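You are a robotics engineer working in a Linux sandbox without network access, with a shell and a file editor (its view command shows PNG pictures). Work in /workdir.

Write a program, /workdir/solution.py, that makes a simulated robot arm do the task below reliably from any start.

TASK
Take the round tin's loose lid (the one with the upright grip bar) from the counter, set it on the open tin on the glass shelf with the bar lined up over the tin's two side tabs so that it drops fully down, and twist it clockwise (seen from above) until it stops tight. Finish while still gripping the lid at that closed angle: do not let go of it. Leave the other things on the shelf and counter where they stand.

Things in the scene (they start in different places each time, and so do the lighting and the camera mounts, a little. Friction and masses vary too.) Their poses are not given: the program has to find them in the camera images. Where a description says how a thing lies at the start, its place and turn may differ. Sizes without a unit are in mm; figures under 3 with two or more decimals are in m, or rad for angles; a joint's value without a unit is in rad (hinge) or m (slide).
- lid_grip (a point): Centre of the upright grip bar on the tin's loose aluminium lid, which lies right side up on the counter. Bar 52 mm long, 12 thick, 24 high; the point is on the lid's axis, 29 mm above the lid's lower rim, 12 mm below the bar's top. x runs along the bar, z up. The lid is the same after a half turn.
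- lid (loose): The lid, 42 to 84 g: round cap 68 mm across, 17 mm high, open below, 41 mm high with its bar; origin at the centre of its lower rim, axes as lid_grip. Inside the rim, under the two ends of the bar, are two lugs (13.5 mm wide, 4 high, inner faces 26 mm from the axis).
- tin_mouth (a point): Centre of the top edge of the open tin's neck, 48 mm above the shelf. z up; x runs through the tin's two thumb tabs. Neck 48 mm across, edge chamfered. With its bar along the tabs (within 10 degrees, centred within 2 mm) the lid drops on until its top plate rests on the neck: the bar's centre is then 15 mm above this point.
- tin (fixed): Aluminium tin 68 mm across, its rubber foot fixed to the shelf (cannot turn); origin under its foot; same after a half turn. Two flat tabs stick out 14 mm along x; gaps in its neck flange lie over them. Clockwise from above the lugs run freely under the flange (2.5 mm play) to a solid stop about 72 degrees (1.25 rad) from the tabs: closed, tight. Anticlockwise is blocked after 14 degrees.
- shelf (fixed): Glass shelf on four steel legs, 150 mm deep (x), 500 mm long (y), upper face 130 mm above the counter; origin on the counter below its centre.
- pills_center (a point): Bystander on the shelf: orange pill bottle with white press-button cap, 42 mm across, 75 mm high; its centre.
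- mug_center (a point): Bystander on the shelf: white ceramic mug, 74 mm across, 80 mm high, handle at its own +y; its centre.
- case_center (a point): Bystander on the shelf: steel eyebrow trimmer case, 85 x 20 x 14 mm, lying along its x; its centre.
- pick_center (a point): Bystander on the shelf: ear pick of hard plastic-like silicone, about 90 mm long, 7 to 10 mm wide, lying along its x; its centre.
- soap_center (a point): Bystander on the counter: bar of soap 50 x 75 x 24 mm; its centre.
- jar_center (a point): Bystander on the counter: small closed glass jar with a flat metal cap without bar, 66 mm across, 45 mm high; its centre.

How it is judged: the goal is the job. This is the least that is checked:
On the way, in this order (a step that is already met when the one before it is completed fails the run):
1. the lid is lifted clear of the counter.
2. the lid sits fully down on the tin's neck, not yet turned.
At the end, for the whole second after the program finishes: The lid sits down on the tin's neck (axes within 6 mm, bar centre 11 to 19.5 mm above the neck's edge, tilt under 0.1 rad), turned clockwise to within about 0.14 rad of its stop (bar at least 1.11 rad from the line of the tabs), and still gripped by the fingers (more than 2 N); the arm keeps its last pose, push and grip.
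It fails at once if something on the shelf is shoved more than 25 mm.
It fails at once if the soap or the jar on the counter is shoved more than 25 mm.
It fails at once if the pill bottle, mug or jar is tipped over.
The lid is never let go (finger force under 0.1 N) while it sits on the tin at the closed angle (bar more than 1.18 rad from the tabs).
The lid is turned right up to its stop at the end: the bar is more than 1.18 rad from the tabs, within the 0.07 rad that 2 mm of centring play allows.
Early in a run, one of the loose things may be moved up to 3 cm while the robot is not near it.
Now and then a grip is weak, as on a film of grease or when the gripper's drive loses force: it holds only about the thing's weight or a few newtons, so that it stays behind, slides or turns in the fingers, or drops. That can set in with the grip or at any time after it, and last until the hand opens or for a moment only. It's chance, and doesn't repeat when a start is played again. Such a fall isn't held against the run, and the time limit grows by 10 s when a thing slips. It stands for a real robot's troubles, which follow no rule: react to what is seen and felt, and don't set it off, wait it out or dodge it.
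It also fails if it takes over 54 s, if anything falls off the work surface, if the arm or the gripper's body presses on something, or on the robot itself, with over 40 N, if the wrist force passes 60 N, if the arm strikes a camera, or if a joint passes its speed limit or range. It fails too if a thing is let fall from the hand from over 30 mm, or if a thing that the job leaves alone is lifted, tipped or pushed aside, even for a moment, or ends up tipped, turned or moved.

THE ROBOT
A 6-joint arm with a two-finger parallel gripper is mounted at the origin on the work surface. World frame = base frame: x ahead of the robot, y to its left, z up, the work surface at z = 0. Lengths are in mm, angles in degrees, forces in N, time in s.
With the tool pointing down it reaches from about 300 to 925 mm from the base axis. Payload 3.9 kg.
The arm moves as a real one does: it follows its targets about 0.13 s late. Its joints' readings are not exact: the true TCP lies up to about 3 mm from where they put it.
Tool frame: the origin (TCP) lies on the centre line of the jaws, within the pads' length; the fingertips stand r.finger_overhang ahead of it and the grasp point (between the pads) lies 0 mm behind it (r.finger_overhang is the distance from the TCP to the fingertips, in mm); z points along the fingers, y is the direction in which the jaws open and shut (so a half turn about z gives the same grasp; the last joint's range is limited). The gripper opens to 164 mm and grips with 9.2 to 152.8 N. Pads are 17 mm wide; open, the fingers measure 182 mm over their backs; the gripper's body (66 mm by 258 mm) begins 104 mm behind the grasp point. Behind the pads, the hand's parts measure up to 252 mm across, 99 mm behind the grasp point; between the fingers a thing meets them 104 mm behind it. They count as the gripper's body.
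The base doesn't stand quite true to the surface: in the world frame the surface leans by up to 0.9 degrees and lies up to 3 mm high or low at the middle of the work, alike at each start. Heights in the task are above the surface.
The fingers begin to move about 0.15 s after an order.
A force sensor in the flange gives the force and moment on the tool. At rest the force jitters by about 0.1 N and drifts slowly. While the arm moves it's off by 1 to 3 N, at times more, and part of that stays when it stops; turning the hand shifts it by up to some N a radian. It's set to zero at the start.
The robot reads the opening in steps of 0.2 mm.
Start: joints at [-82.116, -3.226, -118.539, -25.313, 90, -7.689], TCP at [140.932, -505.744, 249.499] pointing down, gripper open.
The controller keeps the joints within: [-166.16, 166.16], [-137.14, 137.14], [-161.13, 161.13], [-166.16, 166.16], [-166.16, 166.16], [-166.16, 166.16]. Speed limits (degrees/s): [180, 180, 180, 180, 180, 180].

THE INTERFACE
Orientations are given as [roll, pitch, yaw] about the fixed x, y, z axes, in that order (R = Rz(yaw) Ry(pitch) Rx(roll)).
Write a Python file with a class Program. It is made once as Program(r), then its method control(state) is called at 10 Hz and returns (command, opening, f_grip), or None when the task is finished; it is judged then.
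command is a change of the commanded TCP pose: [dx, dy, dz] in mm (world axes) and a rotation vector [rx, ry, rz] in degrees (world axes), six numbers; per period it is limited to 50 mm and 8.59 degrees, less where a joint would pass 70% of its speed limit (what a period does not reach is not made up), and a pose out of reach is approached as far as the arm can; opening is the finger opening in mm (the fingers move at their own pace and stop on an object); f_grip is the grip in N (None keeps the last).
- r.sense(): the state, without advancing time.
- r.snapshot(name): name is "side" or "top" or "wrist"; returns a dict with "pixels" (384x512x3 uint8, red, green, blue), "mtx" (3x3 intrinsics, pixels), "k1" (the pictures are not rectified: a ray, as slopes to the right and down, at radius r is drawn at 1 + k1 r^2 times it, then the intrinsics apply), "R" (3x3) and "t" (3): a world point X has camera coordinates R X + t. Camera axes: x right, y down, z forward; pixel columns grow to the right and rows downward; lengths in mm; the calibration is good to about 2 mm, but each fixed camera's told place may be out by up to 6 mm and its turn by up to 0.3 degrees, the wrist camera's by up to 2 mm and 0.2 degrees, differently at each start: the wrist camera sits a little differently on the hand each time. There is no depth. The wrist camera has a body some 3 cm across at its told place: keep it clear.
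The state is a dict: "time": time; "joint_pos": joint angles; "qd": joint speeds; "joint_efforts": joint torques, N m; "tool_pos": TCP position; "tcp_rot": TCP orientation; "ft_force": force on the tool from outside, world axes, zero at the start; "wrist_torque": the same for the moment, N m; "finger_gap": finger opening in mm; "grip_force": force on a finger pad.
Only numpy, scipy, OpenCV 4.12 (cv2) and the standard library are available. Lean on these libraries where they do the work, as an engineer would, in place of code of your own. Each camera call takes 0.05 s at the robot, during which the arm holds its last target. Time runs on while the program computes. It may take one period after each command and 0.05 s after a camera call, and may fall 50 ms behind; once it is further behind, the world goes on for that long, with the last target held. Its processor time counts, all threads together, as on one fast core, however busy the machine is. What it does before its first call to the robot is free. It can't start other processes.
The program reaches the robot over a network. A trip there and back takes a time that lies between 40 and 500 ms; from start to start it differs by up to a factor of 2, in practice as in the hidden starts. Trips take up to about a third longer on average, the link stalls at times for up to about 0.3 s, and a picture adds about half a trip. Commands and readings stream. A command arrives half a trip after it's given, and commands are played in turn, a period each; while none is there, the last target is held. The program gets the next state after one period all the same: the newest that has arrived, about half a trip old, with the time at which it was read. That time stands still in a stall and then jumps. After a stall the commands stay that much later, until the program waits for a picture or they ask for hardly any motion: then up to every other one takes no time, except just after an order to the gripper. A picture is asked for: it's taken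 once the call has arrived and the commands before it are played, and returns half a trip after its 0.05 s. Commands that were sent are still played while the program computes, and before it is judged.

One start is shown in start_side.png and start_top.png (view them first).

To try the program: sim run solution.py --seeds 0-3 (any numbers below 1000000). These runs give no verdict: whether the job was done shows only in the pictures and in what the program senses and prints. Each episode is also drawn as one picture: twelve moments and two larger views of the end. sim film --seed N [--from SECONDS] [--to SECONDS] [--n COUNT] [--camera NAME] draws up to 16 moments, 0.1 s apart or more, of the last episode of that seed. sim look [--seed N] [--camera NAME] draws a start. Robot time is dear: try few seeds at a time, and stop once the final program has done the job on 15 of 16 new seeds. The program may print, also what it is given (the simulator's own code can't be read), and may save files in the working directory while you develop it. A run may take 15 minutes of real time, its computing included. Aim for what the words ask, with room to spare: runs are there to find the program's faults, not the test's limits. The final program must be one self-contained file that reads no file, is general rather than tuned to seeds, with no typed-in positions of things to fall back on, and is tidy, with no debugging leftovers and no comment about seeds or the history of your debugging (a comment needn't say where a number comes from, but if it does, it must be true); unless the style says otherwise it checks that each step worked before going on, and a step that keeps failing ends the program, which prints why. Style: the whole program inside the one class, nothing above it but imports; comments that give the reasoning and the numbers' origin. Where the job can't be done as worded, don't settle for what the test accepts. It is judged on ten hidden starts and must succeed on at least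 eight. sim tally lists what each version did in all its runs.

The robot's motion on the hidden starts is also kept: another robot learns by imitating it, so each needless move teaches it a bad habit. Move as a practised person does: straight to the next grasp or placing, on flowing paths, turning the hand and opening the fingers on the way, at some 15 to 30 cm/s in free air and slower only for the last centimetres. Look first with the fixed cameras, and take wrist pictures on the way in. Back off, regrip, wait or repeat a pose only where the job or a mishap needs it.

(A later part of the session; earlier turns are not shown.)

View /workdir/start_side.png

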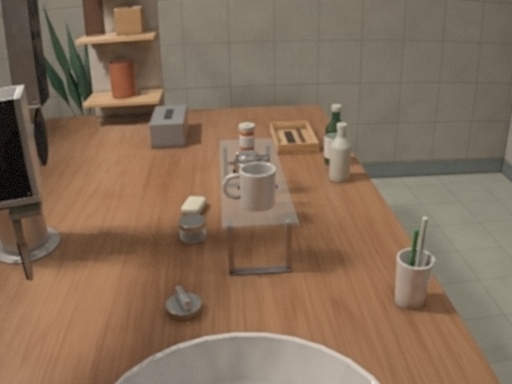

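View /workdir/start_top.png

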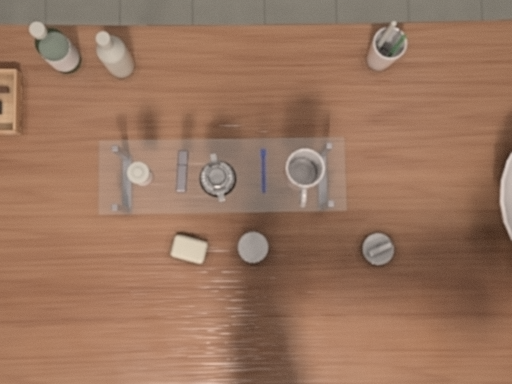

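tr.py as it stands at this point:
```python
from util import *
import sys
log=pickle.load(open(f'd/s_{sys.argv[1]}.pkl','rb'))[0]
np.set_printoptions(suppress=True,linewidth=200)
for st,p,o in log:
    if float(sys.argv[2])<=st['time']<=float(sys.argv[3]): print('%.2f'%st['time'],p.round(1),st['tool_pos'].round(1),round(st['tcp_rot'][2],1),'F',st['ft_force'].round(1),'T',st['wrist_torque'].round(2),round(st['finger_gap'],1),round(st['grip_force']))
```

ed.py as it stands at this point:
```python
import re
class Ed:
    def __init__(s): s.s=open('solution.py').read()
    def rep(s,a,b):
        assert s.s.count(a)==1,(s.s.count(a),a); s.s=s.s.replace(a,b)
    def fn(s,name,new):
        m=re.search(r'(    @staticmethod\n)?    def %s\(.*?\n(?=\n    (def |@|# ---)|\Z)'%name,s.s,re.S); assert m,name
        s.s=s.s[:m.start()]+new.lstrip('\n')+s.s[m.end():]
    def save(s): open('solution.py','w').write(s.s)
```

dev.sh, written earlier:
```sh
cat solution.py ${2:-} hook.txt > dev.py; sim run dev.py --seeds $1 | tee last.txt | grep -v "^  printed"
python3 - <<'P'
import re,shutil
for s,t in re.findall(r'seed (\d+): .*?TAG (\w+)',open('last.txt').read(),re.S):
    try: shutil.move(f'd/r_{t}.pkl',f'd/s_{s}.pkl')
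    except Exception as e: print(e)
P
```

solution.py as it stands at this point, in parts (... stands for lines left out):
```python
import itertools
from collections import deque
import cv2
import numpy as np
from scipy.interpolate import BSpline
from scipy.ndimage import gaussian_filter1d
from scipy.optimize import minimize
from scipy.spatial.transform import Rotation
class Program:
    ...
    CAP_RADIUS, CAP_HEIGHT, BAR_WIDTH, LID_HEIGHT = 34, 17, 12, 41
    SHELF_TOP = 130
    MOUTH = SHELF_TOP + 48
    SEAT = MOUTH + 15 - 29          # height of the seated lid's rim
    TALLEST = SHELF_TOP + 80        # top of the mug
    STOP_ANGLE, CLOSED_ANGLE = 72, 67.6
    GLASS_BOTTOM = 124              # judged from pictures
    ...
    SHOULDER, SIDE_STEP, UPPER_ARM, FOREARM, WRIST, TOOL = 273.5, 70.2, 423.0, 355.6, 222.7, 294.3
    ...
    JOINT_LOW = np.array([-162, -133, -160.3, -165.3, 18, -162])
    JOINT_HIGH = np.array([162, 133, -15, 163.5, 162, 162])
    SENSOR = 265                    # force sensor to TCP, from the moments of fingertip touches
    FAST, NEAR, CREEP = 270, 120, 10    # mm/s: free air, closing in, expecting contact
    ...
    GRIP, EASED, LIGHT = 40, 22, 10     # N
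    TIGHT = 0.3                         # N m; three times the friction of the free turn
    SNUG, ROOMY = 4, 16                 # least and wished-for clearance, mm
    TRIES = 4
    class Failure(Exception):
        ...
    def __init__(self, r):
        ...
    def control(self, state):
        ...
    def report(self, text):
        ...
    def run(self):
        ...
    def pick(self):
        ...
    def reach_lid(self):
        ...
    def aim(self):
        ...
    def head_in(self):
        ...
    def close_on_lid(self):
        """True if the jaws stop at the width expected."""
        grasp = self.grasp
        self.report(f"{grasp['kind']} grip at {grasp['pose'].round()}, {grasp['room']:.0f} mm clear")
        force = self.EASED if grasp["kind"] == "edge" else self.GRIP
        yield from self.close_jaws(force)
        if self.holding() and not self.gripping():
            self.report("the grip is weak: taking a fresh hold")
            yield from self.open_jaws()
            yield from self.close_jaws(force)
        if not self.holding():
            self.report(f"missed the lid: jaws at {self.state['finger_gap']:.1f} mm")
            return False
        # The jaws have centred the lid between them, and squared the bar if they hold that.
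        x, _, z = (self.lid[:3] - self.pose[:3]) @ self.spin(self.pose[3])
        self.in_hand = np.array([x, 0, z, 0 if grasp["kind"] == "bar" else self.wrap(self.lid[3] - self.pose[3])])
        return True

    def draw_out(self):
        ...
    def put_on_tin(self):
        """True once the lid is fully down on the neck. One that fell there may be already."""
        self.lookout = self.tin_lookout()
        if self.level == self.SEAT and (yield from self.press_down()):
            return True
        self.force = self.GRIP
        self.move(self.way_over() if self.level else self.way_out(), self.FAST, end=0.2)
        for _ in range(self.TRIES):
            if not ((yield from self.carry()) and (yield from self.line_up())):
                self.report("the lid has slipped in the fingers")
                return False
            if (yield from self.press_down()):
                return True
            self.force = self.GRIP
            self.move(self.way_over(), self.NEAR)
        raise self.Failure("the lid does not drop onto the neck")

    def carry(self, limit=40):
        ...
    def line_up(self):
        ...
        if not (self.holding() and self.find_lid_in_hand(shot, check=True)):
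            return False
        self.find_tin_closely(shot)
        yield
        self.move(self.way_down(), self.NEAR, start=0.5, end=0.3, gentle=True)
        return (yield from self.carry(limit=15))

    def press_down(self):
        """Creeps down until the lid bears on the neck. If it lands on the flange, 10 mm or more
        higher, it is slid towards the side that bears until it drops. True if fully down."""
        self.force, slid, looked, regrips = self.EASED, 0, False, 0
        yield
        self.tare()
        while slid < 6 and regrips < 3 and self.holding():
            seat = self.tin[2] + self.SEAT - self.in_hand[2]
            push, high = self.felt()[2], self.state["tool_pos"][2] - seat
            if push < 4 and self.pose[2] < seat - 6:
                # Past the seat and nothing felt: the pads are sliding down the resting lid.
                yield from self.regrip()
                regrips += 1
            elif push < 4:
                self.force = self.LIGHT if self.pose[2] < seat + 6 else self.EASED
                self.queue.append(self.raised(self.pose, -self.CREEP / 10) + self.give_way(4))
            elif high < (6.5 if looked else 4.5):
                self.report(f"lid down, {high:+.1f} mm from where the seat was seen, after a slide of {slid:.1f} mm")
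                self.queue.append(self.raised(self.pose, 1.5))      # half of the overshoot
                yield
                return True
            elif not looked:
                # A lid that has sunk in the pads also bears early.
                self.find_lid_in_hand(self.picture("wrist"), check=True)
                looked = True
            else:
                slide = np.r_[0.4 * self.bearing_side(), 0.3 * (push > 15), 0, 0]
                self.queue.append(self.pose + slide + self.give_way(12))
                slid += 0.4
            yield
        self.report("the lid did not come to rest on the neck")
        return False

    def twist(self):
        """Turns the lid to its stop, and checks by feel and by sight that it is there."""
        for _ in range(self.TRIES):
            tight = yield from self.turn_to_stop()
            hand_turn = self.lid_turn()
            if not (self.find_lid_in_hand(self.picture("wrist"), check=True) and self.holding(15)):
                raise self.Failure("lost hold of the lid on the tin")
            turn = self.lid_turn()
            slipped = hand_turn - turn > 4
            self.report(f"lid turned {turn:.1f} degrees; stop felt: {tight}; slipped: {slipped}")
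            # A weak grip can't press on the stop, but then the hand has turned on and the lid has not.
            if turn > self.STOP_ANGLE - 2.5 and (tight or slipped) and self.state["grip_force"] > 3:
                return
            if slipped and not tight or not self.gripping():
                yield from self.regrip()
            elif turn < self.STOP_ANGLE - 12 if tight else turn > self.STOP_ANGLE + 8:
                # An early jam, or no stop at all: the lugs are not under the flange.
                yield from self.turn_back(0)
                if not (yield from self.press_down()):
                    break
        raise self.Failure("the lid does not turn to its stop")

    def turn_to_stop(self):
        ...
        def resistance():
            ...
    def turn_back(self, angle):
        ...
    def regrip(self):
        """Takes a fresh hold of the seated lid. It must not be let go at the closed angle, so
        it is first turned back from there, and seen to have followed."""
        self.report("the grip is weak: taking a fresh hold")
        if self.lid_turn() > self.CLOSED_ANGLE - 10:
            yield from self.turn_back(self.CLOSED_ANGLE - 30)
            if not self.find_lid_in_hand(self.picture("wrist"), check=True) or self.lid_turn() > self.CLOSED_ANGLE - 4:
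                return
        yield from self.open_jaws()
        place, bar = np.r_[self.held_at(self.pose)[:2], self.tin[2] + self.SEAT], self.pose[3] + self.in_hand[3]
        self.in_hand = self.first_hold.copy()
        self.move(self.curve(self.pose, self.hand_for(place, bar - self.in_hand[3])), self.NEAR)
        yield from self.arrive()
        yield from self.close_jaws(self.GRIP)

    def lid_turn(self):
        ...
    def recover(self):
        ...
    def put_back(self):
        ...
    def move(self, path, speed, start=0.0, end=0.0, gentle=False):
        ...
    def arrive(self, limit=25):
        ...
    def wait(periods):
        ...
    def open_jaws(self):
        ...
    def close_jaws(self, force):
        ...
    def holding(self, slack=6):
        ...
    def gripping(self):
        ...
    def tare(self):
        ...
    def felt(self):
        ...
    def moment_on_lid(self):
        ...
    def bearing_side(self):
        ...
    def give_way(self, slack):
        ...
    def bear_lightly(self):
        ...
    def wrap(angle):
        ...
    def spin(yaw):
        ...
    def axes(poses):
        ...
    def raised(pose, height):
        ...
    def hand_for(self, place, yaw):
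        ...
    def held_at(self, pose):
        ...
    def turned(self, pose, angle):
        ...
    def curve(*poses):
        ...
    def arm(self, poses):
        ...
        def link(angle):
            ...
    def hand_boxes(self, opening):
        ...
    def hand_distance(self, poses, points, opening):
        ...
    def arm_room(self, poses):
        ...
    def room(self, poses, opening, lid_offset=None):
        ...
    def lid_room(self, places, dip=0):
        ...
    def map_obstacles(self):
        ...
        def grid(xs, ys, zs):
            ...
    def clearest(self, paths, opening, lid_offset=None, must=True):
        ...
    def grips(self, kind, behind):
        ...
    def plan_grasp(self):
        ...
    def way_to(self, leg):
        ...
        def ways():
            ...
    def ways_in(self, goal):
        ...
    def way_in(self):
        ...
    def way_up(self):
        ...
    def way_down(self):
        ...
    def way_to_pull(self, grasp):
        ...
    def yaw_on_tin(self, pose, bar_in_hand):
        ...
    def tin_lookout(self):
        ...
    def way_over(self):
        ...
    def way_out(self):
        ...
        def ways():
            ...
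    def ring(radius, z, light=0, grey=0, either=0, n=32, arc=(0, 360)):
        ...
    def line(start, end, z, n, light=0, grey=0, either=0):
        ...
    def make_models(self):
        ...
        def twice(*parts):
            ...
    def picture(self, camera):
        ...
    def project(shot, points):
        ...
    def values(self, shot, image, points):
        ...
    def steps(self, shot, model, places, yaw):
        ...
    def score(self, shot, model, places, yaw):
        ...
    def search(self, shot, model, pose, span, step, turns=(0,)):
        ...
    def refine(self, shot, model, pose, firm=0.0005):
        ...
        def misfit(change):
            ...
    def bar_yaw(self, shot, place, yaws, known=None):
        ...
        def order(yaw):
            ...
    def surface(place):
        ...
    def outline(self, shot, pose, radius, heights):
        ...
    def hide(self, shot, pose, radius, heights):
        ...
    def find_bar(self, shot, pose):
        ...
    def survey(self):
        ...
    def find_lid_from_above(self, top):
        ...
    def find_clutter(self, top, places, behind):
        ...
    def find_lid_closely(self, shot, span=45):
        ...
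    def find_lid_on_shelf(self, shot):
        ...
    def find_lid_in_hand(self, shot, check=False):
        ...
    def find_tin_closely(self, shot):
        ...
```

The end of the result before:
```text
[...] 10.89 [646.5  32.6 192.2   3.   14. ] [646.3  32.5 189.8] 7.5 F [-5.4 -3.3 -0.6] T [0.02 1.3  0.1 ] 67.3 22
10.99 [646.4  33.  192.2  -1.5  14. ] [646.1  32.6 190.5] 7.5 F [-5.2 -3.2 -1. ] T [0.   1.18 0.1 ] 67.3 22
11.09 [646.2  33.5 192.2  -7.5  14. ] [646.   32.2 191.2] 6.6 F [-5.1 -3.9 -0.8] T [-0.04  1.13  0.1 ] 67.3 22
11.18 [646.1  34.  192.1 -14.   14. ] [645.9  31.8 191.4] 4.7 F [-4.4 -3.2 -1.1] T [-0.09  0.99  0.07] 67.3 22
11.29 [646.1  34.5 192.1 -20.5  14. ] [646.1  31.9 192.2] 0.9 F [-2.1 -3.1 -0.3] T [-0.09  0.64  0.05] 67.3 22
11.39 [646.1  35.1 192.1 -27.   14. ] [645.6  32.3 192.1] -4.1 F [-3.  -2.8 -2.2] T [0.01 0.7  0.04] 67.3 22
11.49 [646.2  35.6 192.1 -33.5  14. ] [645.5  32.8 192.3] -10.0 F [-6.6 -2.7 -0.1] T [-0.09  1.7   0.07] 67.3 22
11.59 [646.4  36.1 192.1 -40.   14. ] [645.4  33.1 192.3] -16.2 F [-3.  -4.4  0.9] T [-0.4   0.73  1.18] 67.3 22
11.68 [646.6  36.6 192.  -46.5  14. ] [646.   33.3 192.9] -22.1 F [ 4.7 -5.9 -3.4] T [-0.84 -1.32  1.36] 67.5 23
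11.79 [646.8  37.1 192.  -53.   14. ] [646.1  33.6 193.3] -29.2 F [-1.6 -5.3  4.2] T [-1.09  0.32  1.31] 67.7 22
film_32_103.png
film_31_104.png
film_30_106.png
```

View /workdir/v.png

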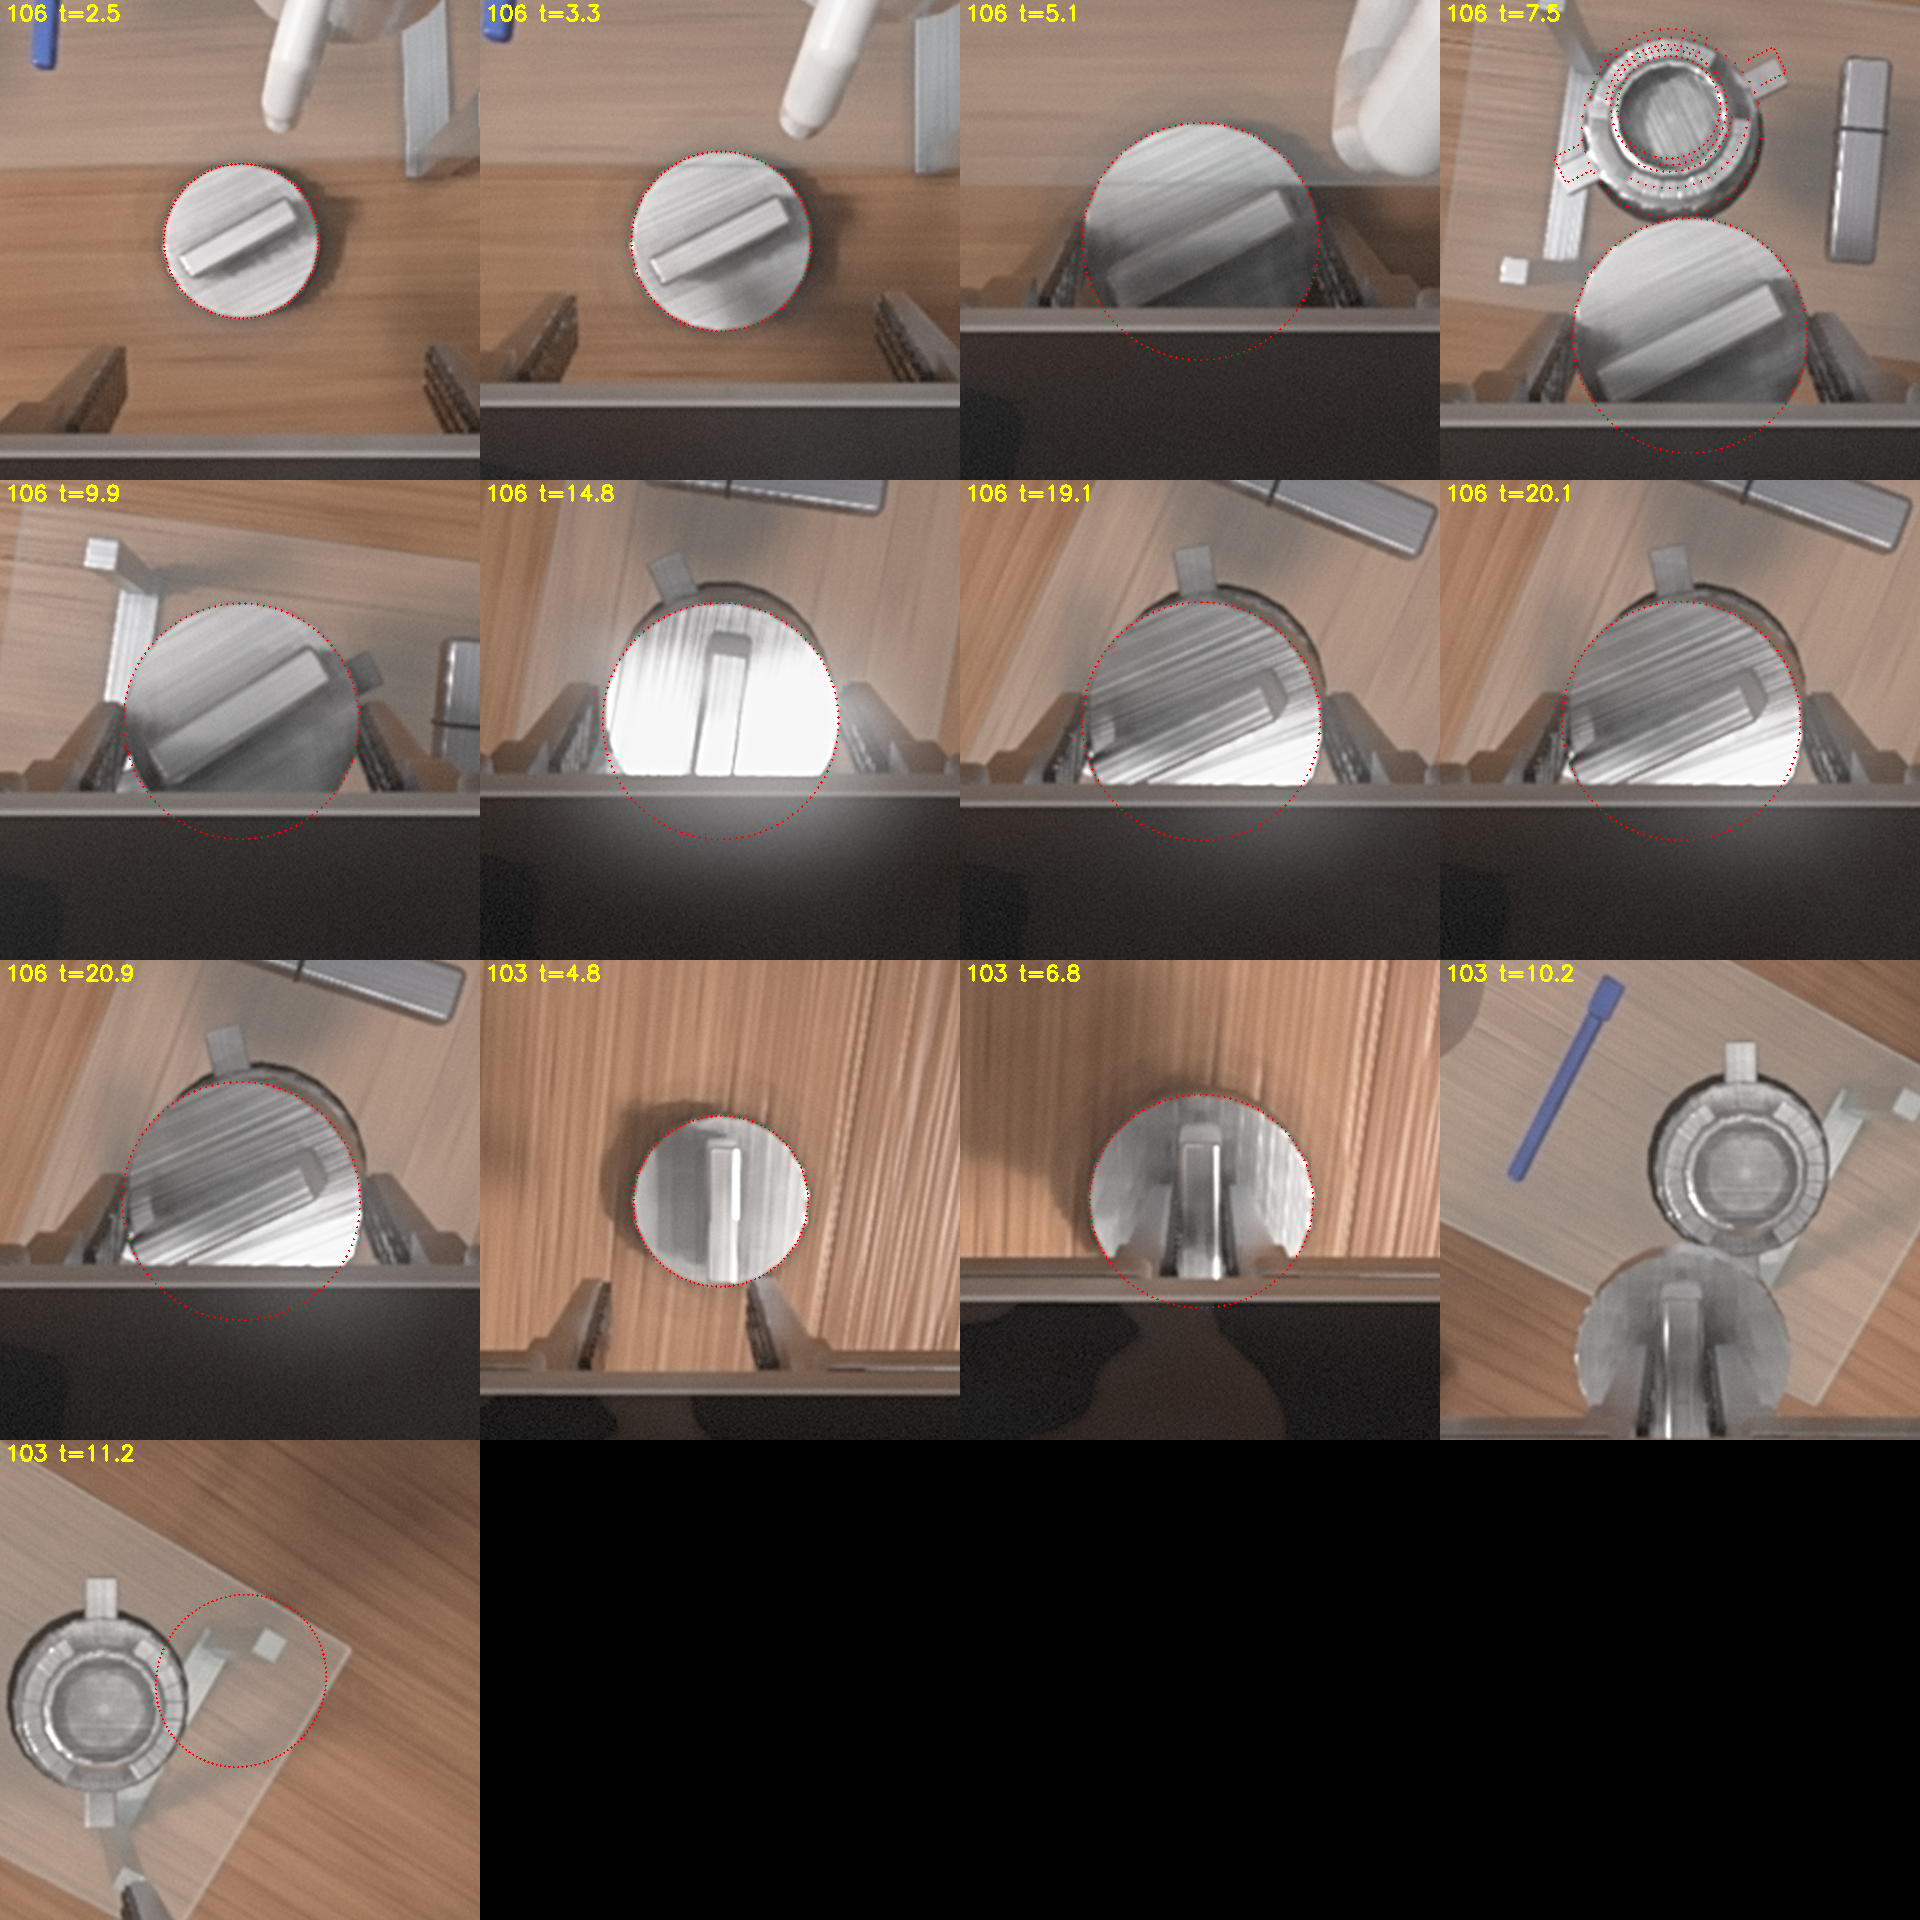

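```bash
cd /workdir && python3 tr.py 106 14.7 21 | cut -c1-150
```

View /workdir/pics/film_32_103.png

View /workdir/pics/film_30_106.png

```text
14.79 [648.4  38.6 191.7 -79.8  14. ] [648.4  38.5 191.8] -79.8 F [ 0.5 -0.8 -0.3] T [ 0.54  0.11 -0.01] 71.0 0
15.11 [648.4  38.6 191.7 -79.8  14. ] [648.4  38.5 191.9] -79.8 F [ 0.6 -0.4 -0.4] T [ 0.54  0.12 -0.02] 71.0 0
15.21 [648.4  38.6 191.7 -79.8  14. ] [648.4  38.5 191.8] -79.8 F [ 0.5 -0.4 -0.6] T [ 0.54  0.13 -0.02] 71.0 0
15.31 [648.4  38.6 191.7 -79.8  14. ] [648.4  38.5 191.8] -79.8 F [ 0.6 -0.3 -0.4] T [ 0.58  0.11 -0.02] 80.3 0
15.41 [648.3  38.6 191.5 -78.2  14. ] [648.4  38.5 191.8] -79.8 F [ 0.6 -0.5 -0.5] T [ 0.58  0.1  -0.01] 87.0 0
15.51 [648.1  38.6 191.  -75.   14. ] [648.4  38.5 191.8] -79.8 F [ 0.4 -0.3 -0.4] T [ 0.58  0.1  -0.01] 87.9 0
15.61 [647.8  38.7 190.3 -69.8  14. ] [648.9  38.5 192.1] -79.2 F [ 0.8 -0.5  0.2] T [ 0.56  0.05 -0.01] 87.9 0
15.71 [647.3  38.7 189.3 -62.9  14. ] [648.8  38.6 191.4] -77.1 F [ 0.  -0.2 -1. ] T [ 0.57  0.1  -0.02] 88.1 0
15.81 [646.8  38.8 188.2 -55.5  14. ] [648.5  39.1 190.7] -73.4 F [ 0.2  0.3 -0.6] T [ 0.59  0.13 -0.01] 88.1 0
15.91 [646.4  38.8 187.2 -48.1  14. ] [648.2  39.2 189.9] -68.0 F [-0.4  0.4 -0.5] T [0.57 0.2  0.  ] 88.1 0
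16.00 [645.9  38.8 186.1 -40.7  14. ] [647.8  39.3 189. ] -61.8 F [-0.9  0.  -0.5] T [0.54 0.28 0.  ] 88.1 0
16.11 [645.4  38.9 185.2 -33.8  14. ] [647.3  39.4 187.8] -54.0 F [-0.5 -1.2 -0.7] T [0.49 0.37 0.02] 88.1 0
16.21 [645.1  38.9 184.4 -28.7  14. ] [646.8  39.4 186.8] -46.7 F [-1.4 -1.1 -0.4] T [0.44 0.45 0.02] 88.1 0
16.31 [644.9  38.9 184.  -25.4  14. ] [646.3  39.4 185.6] -39.5 F [-2.3 -1.4 -1.5] T [0.37 0.49 0.04] 88.1 0
16.41 [644.8  38.9 183.7 -23.8  14. ] [645.9  39.4 184.8] -33.3 F [-2.2 -1.9 -0.9] T [0.29 0.55 0.04] 88.1 0
16.51 [644.8  38.9 183.7 -23.8  14. ] [645.5  39.4 184.1] -28.6 F [-2.9 -1.3 -0.4] T [0.26 0.58 0.05] 88.1 0
16.61 [644.8  38.9 183.7 -23.8  14. ] [645.3  39.3 183.8] -25.6 F [-3.  -1.5 -0.4] T [0.22 0.58 0.03] 88.1 0
16.71 [644.8  38.9 183.7 -23.8  14. ] [645.2  39.4 183.6] -24.3 F [-2.9 -1.4 -0.7] T [0.23 0.58 0.03] 88.1 0
16.81 [644.8  38.9 183.7 -23.8  14. ] [645.1  39.2 183.7] -23.9 F [-3.2 -1.8 -0.6] T [0.22 0.58 0.04] 79.9 0
16.90 [644.8  39.1 183.7 -25.3  14. ] [645.   38.5 183.9] -23.9 F [-4.3 -3.9  1.2] T [-0.53  0.93 -0.19] 68.4 40
17.01 [644.8  39.3 183.7 -28.3  14. ] [645.   38.4 184. ] -23.8 F [-3.8 -3.3  0.7] T [-0.41  0.8  -0.13] 68.1 39
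17.11 [644.9  39.7 183.7 -32.8  14. ] [644.8  38.6 183.8] -24.5 F [-2.2 -2.4  0.3] T [-0.07  0.45 -0.  ] 68.6 22
17.20 [645.   40.2 183.7 -38.8  14. ] [644.4  38.6 183.6] -26.2 F [-0.5 -1.5 -0.5] T [0.07 0.13 0.07] 68.6 22
17.31 [645.2  40.7 183.6 -45.3  14. ] [644.7  38.9 184.2] -29.7 F [ 0.6 -2.  -0.6] T [ 0.12 -0.29  0.15] 68.6 22
17.40 [645.4  41.1 183.6 -51.   14. ] [645.   39.1 184.5] -34.0 F [ 2.  -3.1 -1.3] T [ 0.01 -0.64  0.2 ] 68.6 22
17.51 [645.6  41.3 183.6 -54.4  14. ] [645.3  39.4 184.7] -40.3 F [ 2.8 -2.9 -1.3] T [-0.1  -0.87  0.21] 68.6 22
17.61 [645.7  41.5 183.5 -56.5  14. ] [645.5  39.7 184.7] -46.0 F [ 3.  -3.  -0.5] T [-0.17 -0.79  0.17] 68.6 22
17.70 [645.7  41.5 183.5 -57.7  14. ] [645.6  40.  184.6] -50.5 F [ 2.8 -2.5 -0.9] T [-0.14 -0.66  0.13] 68.6 22
17.80 [645.8  41.6 183.5 -58.5  14. ] [645.8  40.5 184.6] -54.0 F [ 4.7 -1.9 -1.2] T [ 0.11 -1.15  0.31] 68.6 22
17.91 [645.8  41.6 183.4 -59.3  14. ] [646.1  40.9 184.8] -56.0 F [ 5.4 -1.8 -1.5] T [ 0.26 -1.44  0.43] 68.6 22
18.01 [645.8  41.7 183.4 -60.1  14. ] [646.3  41.  184.9] -57.2 F [ 6.3 -0.6 -1.4] T [ 0.39 -1.71  0.51] 68.6 22
18.11 [645.9  41.7 183.3 -60.9  14. ] [646.4  41.2 184.9] -58.1 F [ 7.  -0.6 -1.4] T [ 0.42 -1.85  0.57] 68.6 22
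18.21 [645.9  41.8 183.3 -61.7  14. ] [646.5  41.2 185. ] -59.0 F [ 7.1 -0.6 -1.7] T [ 0.41 -2.    0.6 ] 68.6 22
18.31 [646.   41.8 183.3 -62.5  14. ] [646.6  41.2 185. ] -59.8 F [ 7.8 -0.7 -1.1] T [ 0.39 -2.07  0.63] 68.6 22
18.41 [646.   41.9 183.2 -63.3  14. ] [646.7  41.3 185. ] -60.6 F [ 8.3 -0.8 -1.7] T [ 0.35 -2.16  0.64] 68.6 22
18.50 [646.1  41.9 183.2 -64.1  14. ] [646.8  41.3 185. ] -61.3 F [ 9.1 -1.1 -1.6] T [ 0.32 -2.25  0.65] 68.6 22
18.61 [646.1  42.  183.1 -64.9  14. ] [646.9  41.2 185. ] -62.2 F [ 8.8 -1.9 -1.7] T [ 0.26 -2.32  0.69] 68.6 22
18.71 [646.2  42.  183.1 -65.7  14. ] [647.   41.2 185.1] -63.0 F [ 9.1 -1.6 -1.6] T [ 0.22 -2.4   0.7 ] 68.6 22
18.81 [646.2  42.  183.1 -65.7  14. ] [647.   41.2 185. ] -63.8 F [ 9.5 -1.8 -1.4] T [ 0.17 -2.46  0.7 ] 68.6 22
18.91 [646.2  42.  183.1 -65.7  14. ] [647.2  41.2 185.1] -64.6 F [ 9.3 -2.  -1.7] T [ 0.12 -2.5   0.72] 68.6 22
19.01 [646.2  42.  183.1 -65.7  14. ] [647.2  41.2 185.1] -65.4 F [ 9.7 -1.9 -1.2] T [ 0.1  -2.58  0.74] 68.6 22
19.10 [646.2  42.  183.1 -65.7  14. ] [647.3  41.  185.1] -65.7 F [ 9.7 -2.4 -0.5] T [ 0.01 -2.53  0.72] 68.1 39
19.10 [646.2  42.1 183.1 -66.5  14. ] [647.3  41.  185.1] -65.7 F [ 9.7 -2.4 -0.5] T [ 0.01 -2.53  0.72] 68.1 39
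19.59 [646.3  42.1 183.  -67.3  14. ] [647.4  41.1 185.3] -65.8 F [ 9.5 -2.5 -0.8] T [-0.05 -2.57  0.72] 68.1 39
19.69 [646.3  42.1 183.  -67.3  14. ] [647.2  41.1 184.9] -66.1 F [ 9.9 -2.6 -2.2] T [ 0.09 -2.57  0.74] 68.6 22
19.79 [646.3  42.1 183.  -67.3  14. ] [647.3  41.2 185. ] -66.8 F [10.1 -2.6 -1.7] T [ 0.08 -2.53  0.74] 68.6 22
19.88 [646.3  42.1 183.  -67.3  14. ] [647.4  41.2 185. ] -67.2 F [ 9.8 -2.5 -0.5] T [-0.   -2.6   0.76] 68.1 39
19.99 [646.3  42.1 183.  -67.3  14. ] [647.4  41.2 185.1] -67.4 F [10.3 -2.  -1. ] T [ 0.05 -2.59  0.75] 68.1 39
20.09 [646.3  42.2 183.  -68.1  14. ] [647.4  41.2 185.1] -67.4 F [ 9.8 -2.1 -1.2] T [ 0.06 -2.61  0.76] 68.1 39
20.33 [646.4  42.3 183.  -68.9  14. ] [647.4  41.2 185.1] -67.4 F [10.2 -2.2 -0.9] T [ 0.06 -2.62  0.76] 68.1 39
20.43 [646.4  42.3 182.9 -69.7  14. ] [647.4  41.2 185. ] -67.7 F [ 8.4 -1.7 -0.6] T [ 0.13 -2.3   0.72] 68.4 22
20.53 [646.4  42.3 182.9 -69.7  14. ] [647.5  41.5 185. ] -68.3 F [10.3 -1.1 -0.6] T [ 0.29 -2.64  0.88] 68.6 21
20.63 [646.4  42.3 182.9 -69.7  14. ] [647.7  41.8 185.1] -69.1 F [11.5 -0.7 -1.5] T [ 0.49 -3.01  1.04] 68.6 21
20.73 [646.4  42.3 182.9 -69.7  14. ] [647.9  41.9 185.3] -69.6 F [12.9 -0.7 -1.8] T [ 0.54 -3.33  1.15] 67.9 39
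20.83 [646.4  42.3 182.9 -69.7  14. ] [647.9  41.9 185.3] -69.7 F [13.  -0.2 -1.2] T [ 0.53 -3.32  1.15] 67.9 39
20.93 [646.4  42.3 182.9 -69.7  14. ] [647.9  42.  185.3] -69.7 F [13.  -0.4 -1.7] T [ 0.52 -3.36  1.16] 67.9 39
```

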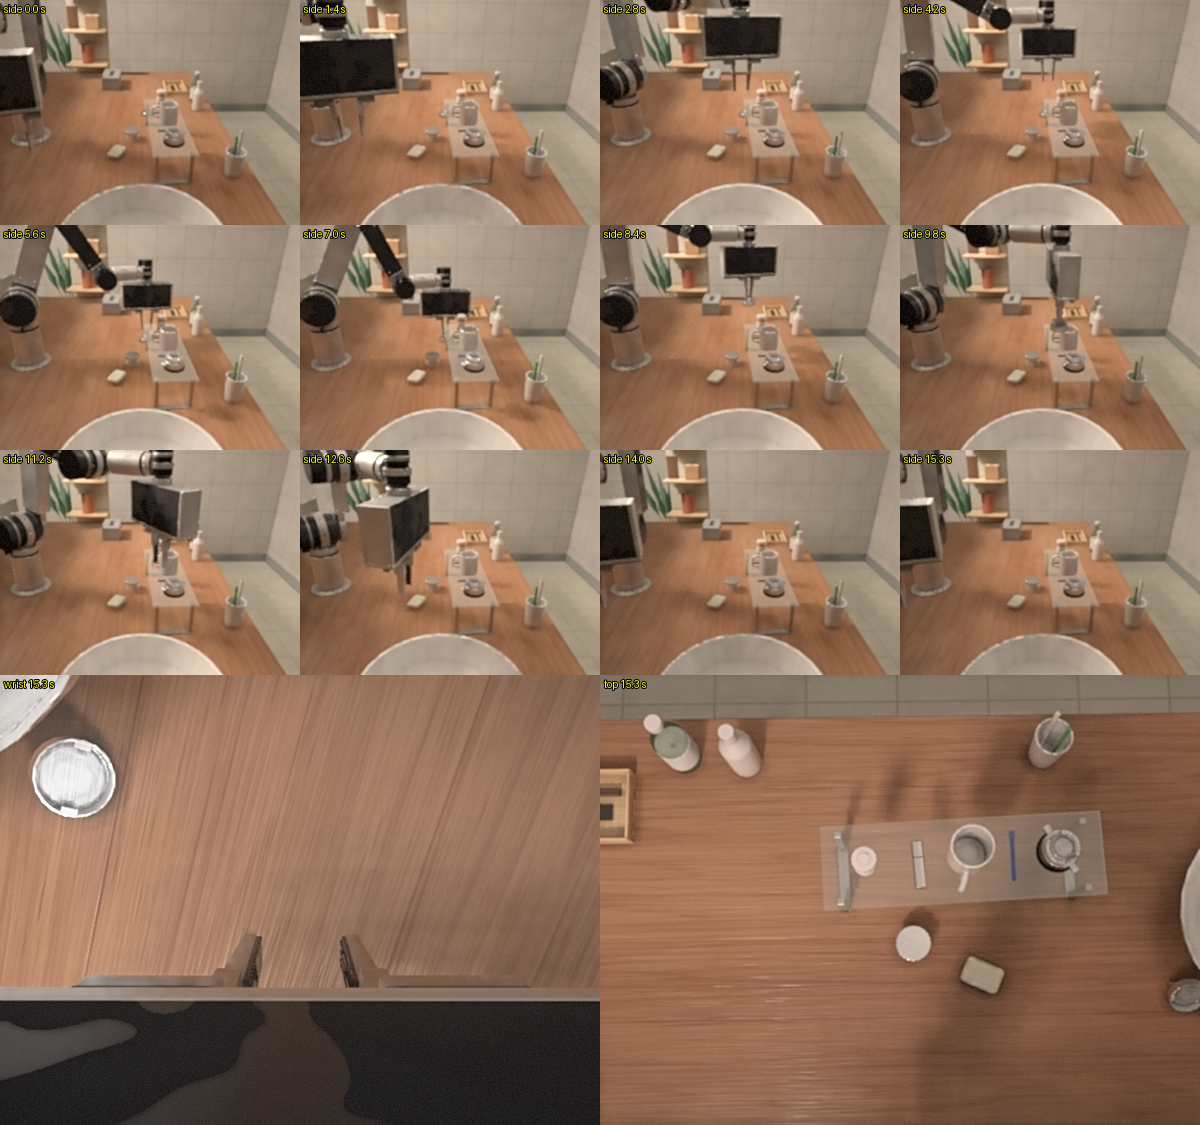

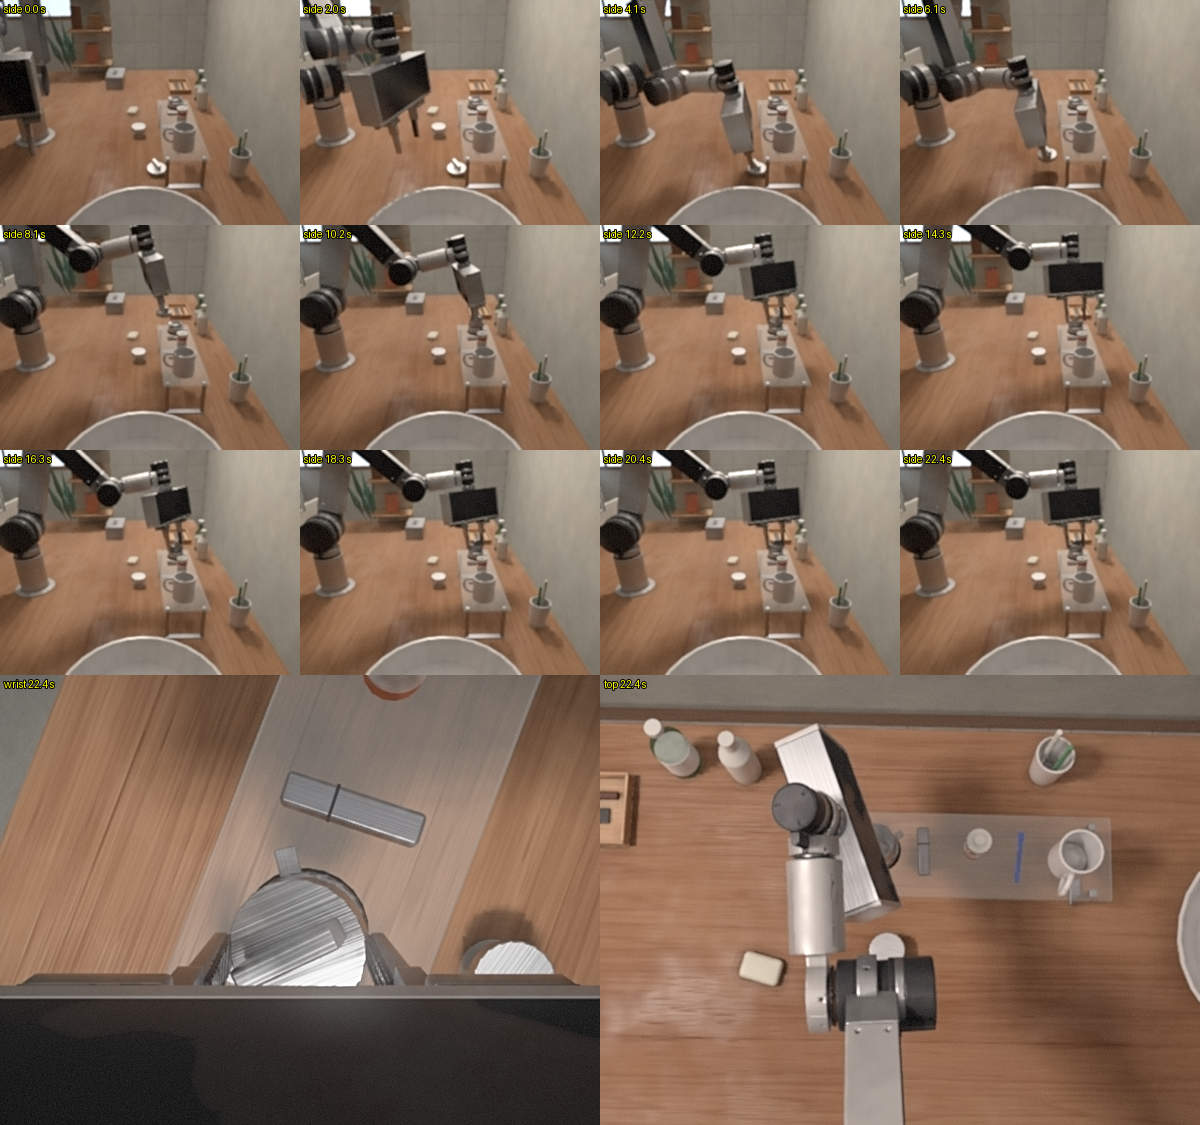

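```bash
cd /workdir && cat > e3.py <<'E'
from ed import Ed
e=Ed()
e.fn('press_down','''
    def press_down(self):
        """Creeps down until the lid bears. The height of the first touch tells the seat from the
        flange, 11 mm higher; from there the lid is slid towards the side that bears until it
        drops. The grip is firm past the flange, where a lid that tips would hide the touch, and
        light at the seat, so that it levels itself. True if it is fully down."""
        touch, slid, regrips = None, 0, 0
        yield
        self.tare()
        while slid < 6 and regrips < 3 and self.holding():
            push, height = self.felt()[2], self.state["tool_pos"][2]
            if push > (4 if touch is None else 2.5):
                if touch is None:
                    touch = height
                    if self.over_seat(touch) > 4.5:     # a lid that has sunk in the pads also bears early
                        self.find_lid_in_hand(self.picture("wrist"), check=True)
                on_neck = np.linalg.norm(self.felt()[:2]) > 10 and self.over_seat(height) < 4.5
                if self.over_seat(touch) < 6 or on_neck:
                    self.report(f"lid down, {self.over_seat(height):+.1f} mm from the seat as seen, slid {slid:.1f} mm")
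                    self.queue.append(self.raised(self.pose, 1.5))      # half of the overshoot
                    yield
                    return True
                slide = np.r_[0.4 * self.bearing_side(), 0.3 * (push > 15), 0, 0]
                self.queue.append(self.pose + slide + self.give_way(12))
                slid += 0.4
            elif self.over_seat(self.pose[2]) < -6:
                self.report("the pads slide down the resting lid")
                yield from self.regrip()
                regrips += 1
            else:
                touch, self.force = None, self.LIGHT if self.over_seat(self.pose[2]) < 6 else self.GRIP
                self.queue.append(self.raised(self.pose, -self.CREEP / 10) + self.give_way(4))
            yield
        self.report("the lid did not come to rest on the neck")
        return False

    def over_seat(self, height):
        """How far the held lid is above its seat when the TCP is at this height."""
        return height + self.in_hand[2] - self.tin[2] - self.SEAT
''')
e.rep('''        self.report("the grip is weak: taking a fresh hold")
        if self.lid_turn() >''','''        self.report("taking a fresh hold")
        if self.lid_turn() >''')
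e.rep('''        place, bar = np.r_[self.held_at(self.pose)[:2], self.tin[2] + self.SEAT], self.pose[3] + self.in_hand[3]
''','''        place, bar = self.held_at(self.pose), self.pose[3] + self.in_hand[3]
        place[2] = max(place[2], self.tin[2] + self.SEAT)
''')
e.rep('''            elif turn < self.STOP_ANGLE - 12 if tight else turn > self.STOP_ANGLE + 8:
                # An early jam, or no stop at all: the lugs are not under the flange.
                yield from self.turn_back(0)
''','''            elif turn < self.STOP_ANGLE - 12 or turn > self.STOP_ANGLE + 6:
                # An early jam, or no stop at all: a lug is not under the flange. Let go over
                # the gaps, the lid can settle.
                yield from self.turn_back(0)
                yield from self.regrip()
''')
e.rep('''            if slipped and not tight or not self.gripping():
                yield from self.regrip()
            elif turn < self.STOP_ANGLE - 12 or''','''            if not tight and (slipped or turn < self.STOP_ANGLE):
                yield from self.regrip()
            elif turn < self.STOP_ANGLE - 12 or''')
e.rep('''            if not tight and (slipped or turn < self.STOP_ANGLE):
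                yield from self.regrip()
            elif turn < self.STOP_ANGLE - 12 or turn > self.STOP_ANGLE + 6:''','''            if (slipped and not tight) or not self.gripping():
                yield from self.regrip()
            elif (tight and turn < self.STOP_ANGLE - 12) or turn > self.STOP_ANGLE + 6:''')
e.save()
E
python3 e3.py
(cat x3.txt; echo "OFF=np.array([4.,1.]);GREASE=0") > x5.txt
(cat x3.txt; echo "OFF=np.array([0,0.]);GREASE=1") > x4.txt
F='^ +[0-9.]+ s     (shelf|bar)|TAG|drawn'
bash dev.sh 106 x5.txt| grep -vE "$F"; python3 tr.py 106 9.2 12 | cut -c1-150; bash dev.sh 101 x4.txt | grep -vE "$F";  bash dev.sh 105 | grep -vE "$F"
```

```text
seed 106: ran (16.64 s, 0.13 s of it while the program computed)
  peaks (forces smoothed over 0.04 s; joint_speed as a share of its limit): {'wrist_N': 20.79, 'joint_speed': 0.4}
      0.0 s  lid at [ 546. -265.    4.  116.], tin at [646.  26.   2. 124.]
      2.7 s     fit lid [ 550.22 -260.12    5.03   -0.67] 0.48
      3.4 s     fit lid [ 549.98 -260.2     4.52    1.31] 0.44
      4.3 s  cap grip at [ 545. -260.   22.   -0.   14.], 16 mm clear
      5.0 s     fit lid [  4.44   1.68 -18.04 -61.16] 0.14
      7.7 s     fit lid [  4.48   1.92 -19.61 -61.11] 0.16
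      7.7 s     fit tin [648.69  34.21   1.7  123.95] 0.23
      9.7 s     fit lid [  4.27   1.87 -19.47 -61.06] 0.12
     12.1 s  lid down, +0.5 mm from the seat as seen, slid 4.4 mm
     15.1 s     fit lid [  3.93   2.01 -19.   -62.12] 0.14
     15.1 s  lid turned 74.1 degrees; stop felt: True; slipped: False
1 run
9.24 [648.5  33.  195.7   7.5  14. ] [648.7  32.8 199.2] 7.5 F [-3.1 -3.5 -0.7] T [-0.13  0.68  0.04] 67.3 40
9.35 [648.5  33.  194.7   7.5  14. ] [648.7  32.8 198. ] 7.5 F [-3.4 -3.4 -0.6] T [-0.13  0.69  0.04] 67.3 40
9.45 [648.5  33.  193.7   7.5  14. ] [648.6  32.8 196.9] 7.5 F [-3.  -3.7 -0.7] T [-0.13  0.68  0.05] 67.3 40
9.55 [648.5  33.  192.7   7.5  14. ] [648.6  32.8 195.8] 7.5 F [-3.4 -3.4 -0.7] T [-0.12  0.69  0.04] 67.3 40
9.65 [648.5  33.  191.7   7.5  14. ] [648.8  32.8 195.2] 7.5 F [-3.4 -3.2  2.1] T [-0.01  0.65  0.06] 67.3 40
9.74 [648.2  32.7 191.7   7.5  14. ] [649.   32.8 194.6] 7.5 F [-3.6 -2.8  4.1] T [-0.03  0.56  0.07] 67.3 40
9.99 [647.9  32.4 191.7   7.5  14. ] [649.5  32.8 193.6] 7.5 F [-3.4 -3.2  7.7] T [-0.14  0.38  0.07] 67.3 40
10.09 [647.6  32.2 191.7   7.5  14. ] [649.5  32.8 193.6] 7.5 F [-2.9 -3.2  8.4] T [-0.16  0.15  0.07] 67.3 40
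10.19 [647.3  31.9 191.7   7.5  14. ] [649.5  32.8 193.5] 7.5 F [-1.5 -3.2  9.1] T [-0.16 -0.21  0.09] 67.3 40
10.29 [647.   31.6 191.7   7.5  14. ] [649.3  32.8 193.4] 7.5 F [-1.4 -3.6  9.4] T [-0.3  -0.27  0.06] 67.3 40
10.34 [646.7  31.3 191.7   7.5  14. ] [649.1  32.8 193.3] 7.5 F [-1.9 -3.5  9.6] T [-0.18 -0.25  0.08] 67.3 40
10.34 [646.4  31.1 191.7   7.5  14. ] [649.1  32.8 193.3] 7.5 F [-1.9 -3.5  9.6] T [-0.18 -0.25  0.08] 67.3 40
10.59 [646.1  30.9 191.7   7.5  14. ] [648.2  32.3 192.7] 7.5 F [-2.3 -4.3  7. ] T [-0.23  0.1   0.01] 67.3 40
10.69 [645.7  30.8 191.7   7.5  14. ] [648.   32.2 192.6] 7.5 F [-1.6 -3.5  6.9] T [-0.01  0.03  0.03] 67.3 40
10.79 [645.3  30.7 191.7   7.5  14. ] [647.5  31.9 192.5] 7.5 F [-2.  -3.2  6.3] T [0.07 0.06 0.03] 67.3 40
10.89 [644.9  30.6 191.7   7.5  14. ] [647.1  31.7 192.3] 7.5 F [-4.2 -3.2  5.4] T [0.1  0.72 0.1 ] 67.3 40
10.99 [644.9  30.6 190.7   7.5  14. ] [645.7  31.6 190.8] 7.5 F [-3.6 -3.6 -1.5] T [-0.14  0.7   0.04] 67.3 40
11.09 [644.9  30.6 189.7   7.5  14. ] [645.3  31.1 190.9] 7.5 F [-3.3 -4.  -1. ] T [-0.13  0.67  0.04] 67.3 40
11.18 [644.9  30.6 188.7   7.5  14. ] [645.   30.8 191.2] 7.5 F [-3.1 -3.5 -0.6] T [-0.13  0.67  0.04] 67.3 40
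11.29 [644.9  30.6 187.7   7.5  14. ] [644.7  30.6 191. ] 7.5 F [-2.8 -3.6 -0.8] T [-0.14  0.69  0.04] 67.3 40
11.39 [644.9  30.6 186.7   7.5  14. ] [645.   30.5 191.1] 7.5 F [-3.  -3.5 -0.9] T [-0.09  0.65  0.05] 67.3 40
11.49 [644.9  30.6 185.7   7.5  14. ] [645.   30.5 190.1] 7.5 F [-3.  -3.5 -1.2] T [-0.1   0.67  0.06] 67.9 10
11.59 [644.9  30.6 184.7   7.5  14. ] [645.   30.5 188.9] 7.5 F [-2.7 -3.  -1.1] T [-0.07  0.65  0.05] 67.9 10
11.68 [644.9  30.6 183.7   7.5  14. ] [645.   30.4 187.8] 7.4 F [-2.7 -3.5 -0.9] T [-0.08  0.67  0.06] 67.9 10
11.79 [644.9  30.6 182.7   7.5  14. ] [644.9  30.4 186.6] 7.4 F [-3.2 -3.6 -0.6] T [-0.11  0.68  0.05] 67.9 10
11.89 [644.9  30.6 181.7   7.5  14. ] [644.9  30.5 185.5] 7.5 F [-3.2 -3.4 -0.3] T [-0.12  0.68  0.03] 67.9 10
11.99 [644.9  30.6 180.7   7.5  14. ] [645.   30.5 184.6] 7.5 F [-4.6 -3.2  1. ] T [-0.03  0.83  0.06] 67.9 10
seed 101: ran (20.77 s, 0.17 s of it while the program computed)
  peaks (forces smoothed over 0.04 s; joint_speed as a share of its limit): {'wrist_N': 20.98, 'joint_speed': 0.43}
      0.0 s  lid at [453. 108.   4.  64.], tin at [ 600. -168.    3.  157.]
      3.8 s     fit lid [430.37 114.04   4.44   0.2 ] 0.45
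      4.6 s     fit lid [430.06 114.01   4.26  -0.15] 0.37
      5.5 s  cap grip at [430. 114.  21.  -4.   4.], 21 mm clear
      5.9 s     fit lid [  0.06   1.73 -16.91  65.36] 0.22
      8.4 s     fit lid [  0.1    1.96 -19.58  64.22] 0.14
      8.4 s     fit tin [ 601.64 -166.6     2.36  156.64] 0.26
     11.5 s  lid down, +1.9 mm from the seat as seen, slid 0.0 mm
     12.4 s     ---- GREASE
     15.5 s     fit lid [  1.13   2.37 -19.26  66.63] 0.16
     15.5 s  lid turned 49.1 degrees; stop felt: False; slipped: True
     15.5 s  taking a fresh hold
     19.3 s     fit lid [ -1.19   1.57 -18.12  67.02] 0.14
     19.3 s  lid turned 73.9 degrees; stop felt: True; slipped: False
1 run
seed 105: ran (17.12 s, 0.14 s of it while the program computed)
  peaks (forces smoothed over 0.04 s; joint_speed as a share of its limit): {'wrist_N': 21.09, 'joint_speed': 0.45}
      0.0 s  lid at [467. 294.   4.  40.], tin at [615. 135.   2.   8.]
      4.4 s     fit lid [471.61 312.13   5.36   1.43] 0.53
      5.1 s     fit lid [471.99 311.7    3.55   0.15] 0.50
      6.1 s  bar grip at [465. 305.  39.  44.  32.], 13 mm clear
      6.6 s     fit lid [  9.43  -0.02 -35.67  -0.43] 0.29
      8.8 s     fit lid [ 10.04   0.17 -37.36   1.26] 0.14
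      8.8 s     fit tin [609.34 129.54   0.79   7.68] 0.19
     11.9 s  lid down, +3.0 mm from the seat as seen, slid 0.0 mm
     15.5 s     fit lid [  8.25  -0.04 -36.46  -1.61] 0.18
     15.5 s  lid turned 71.9 degrees; stop felt: True; slipped: True
1 run
```

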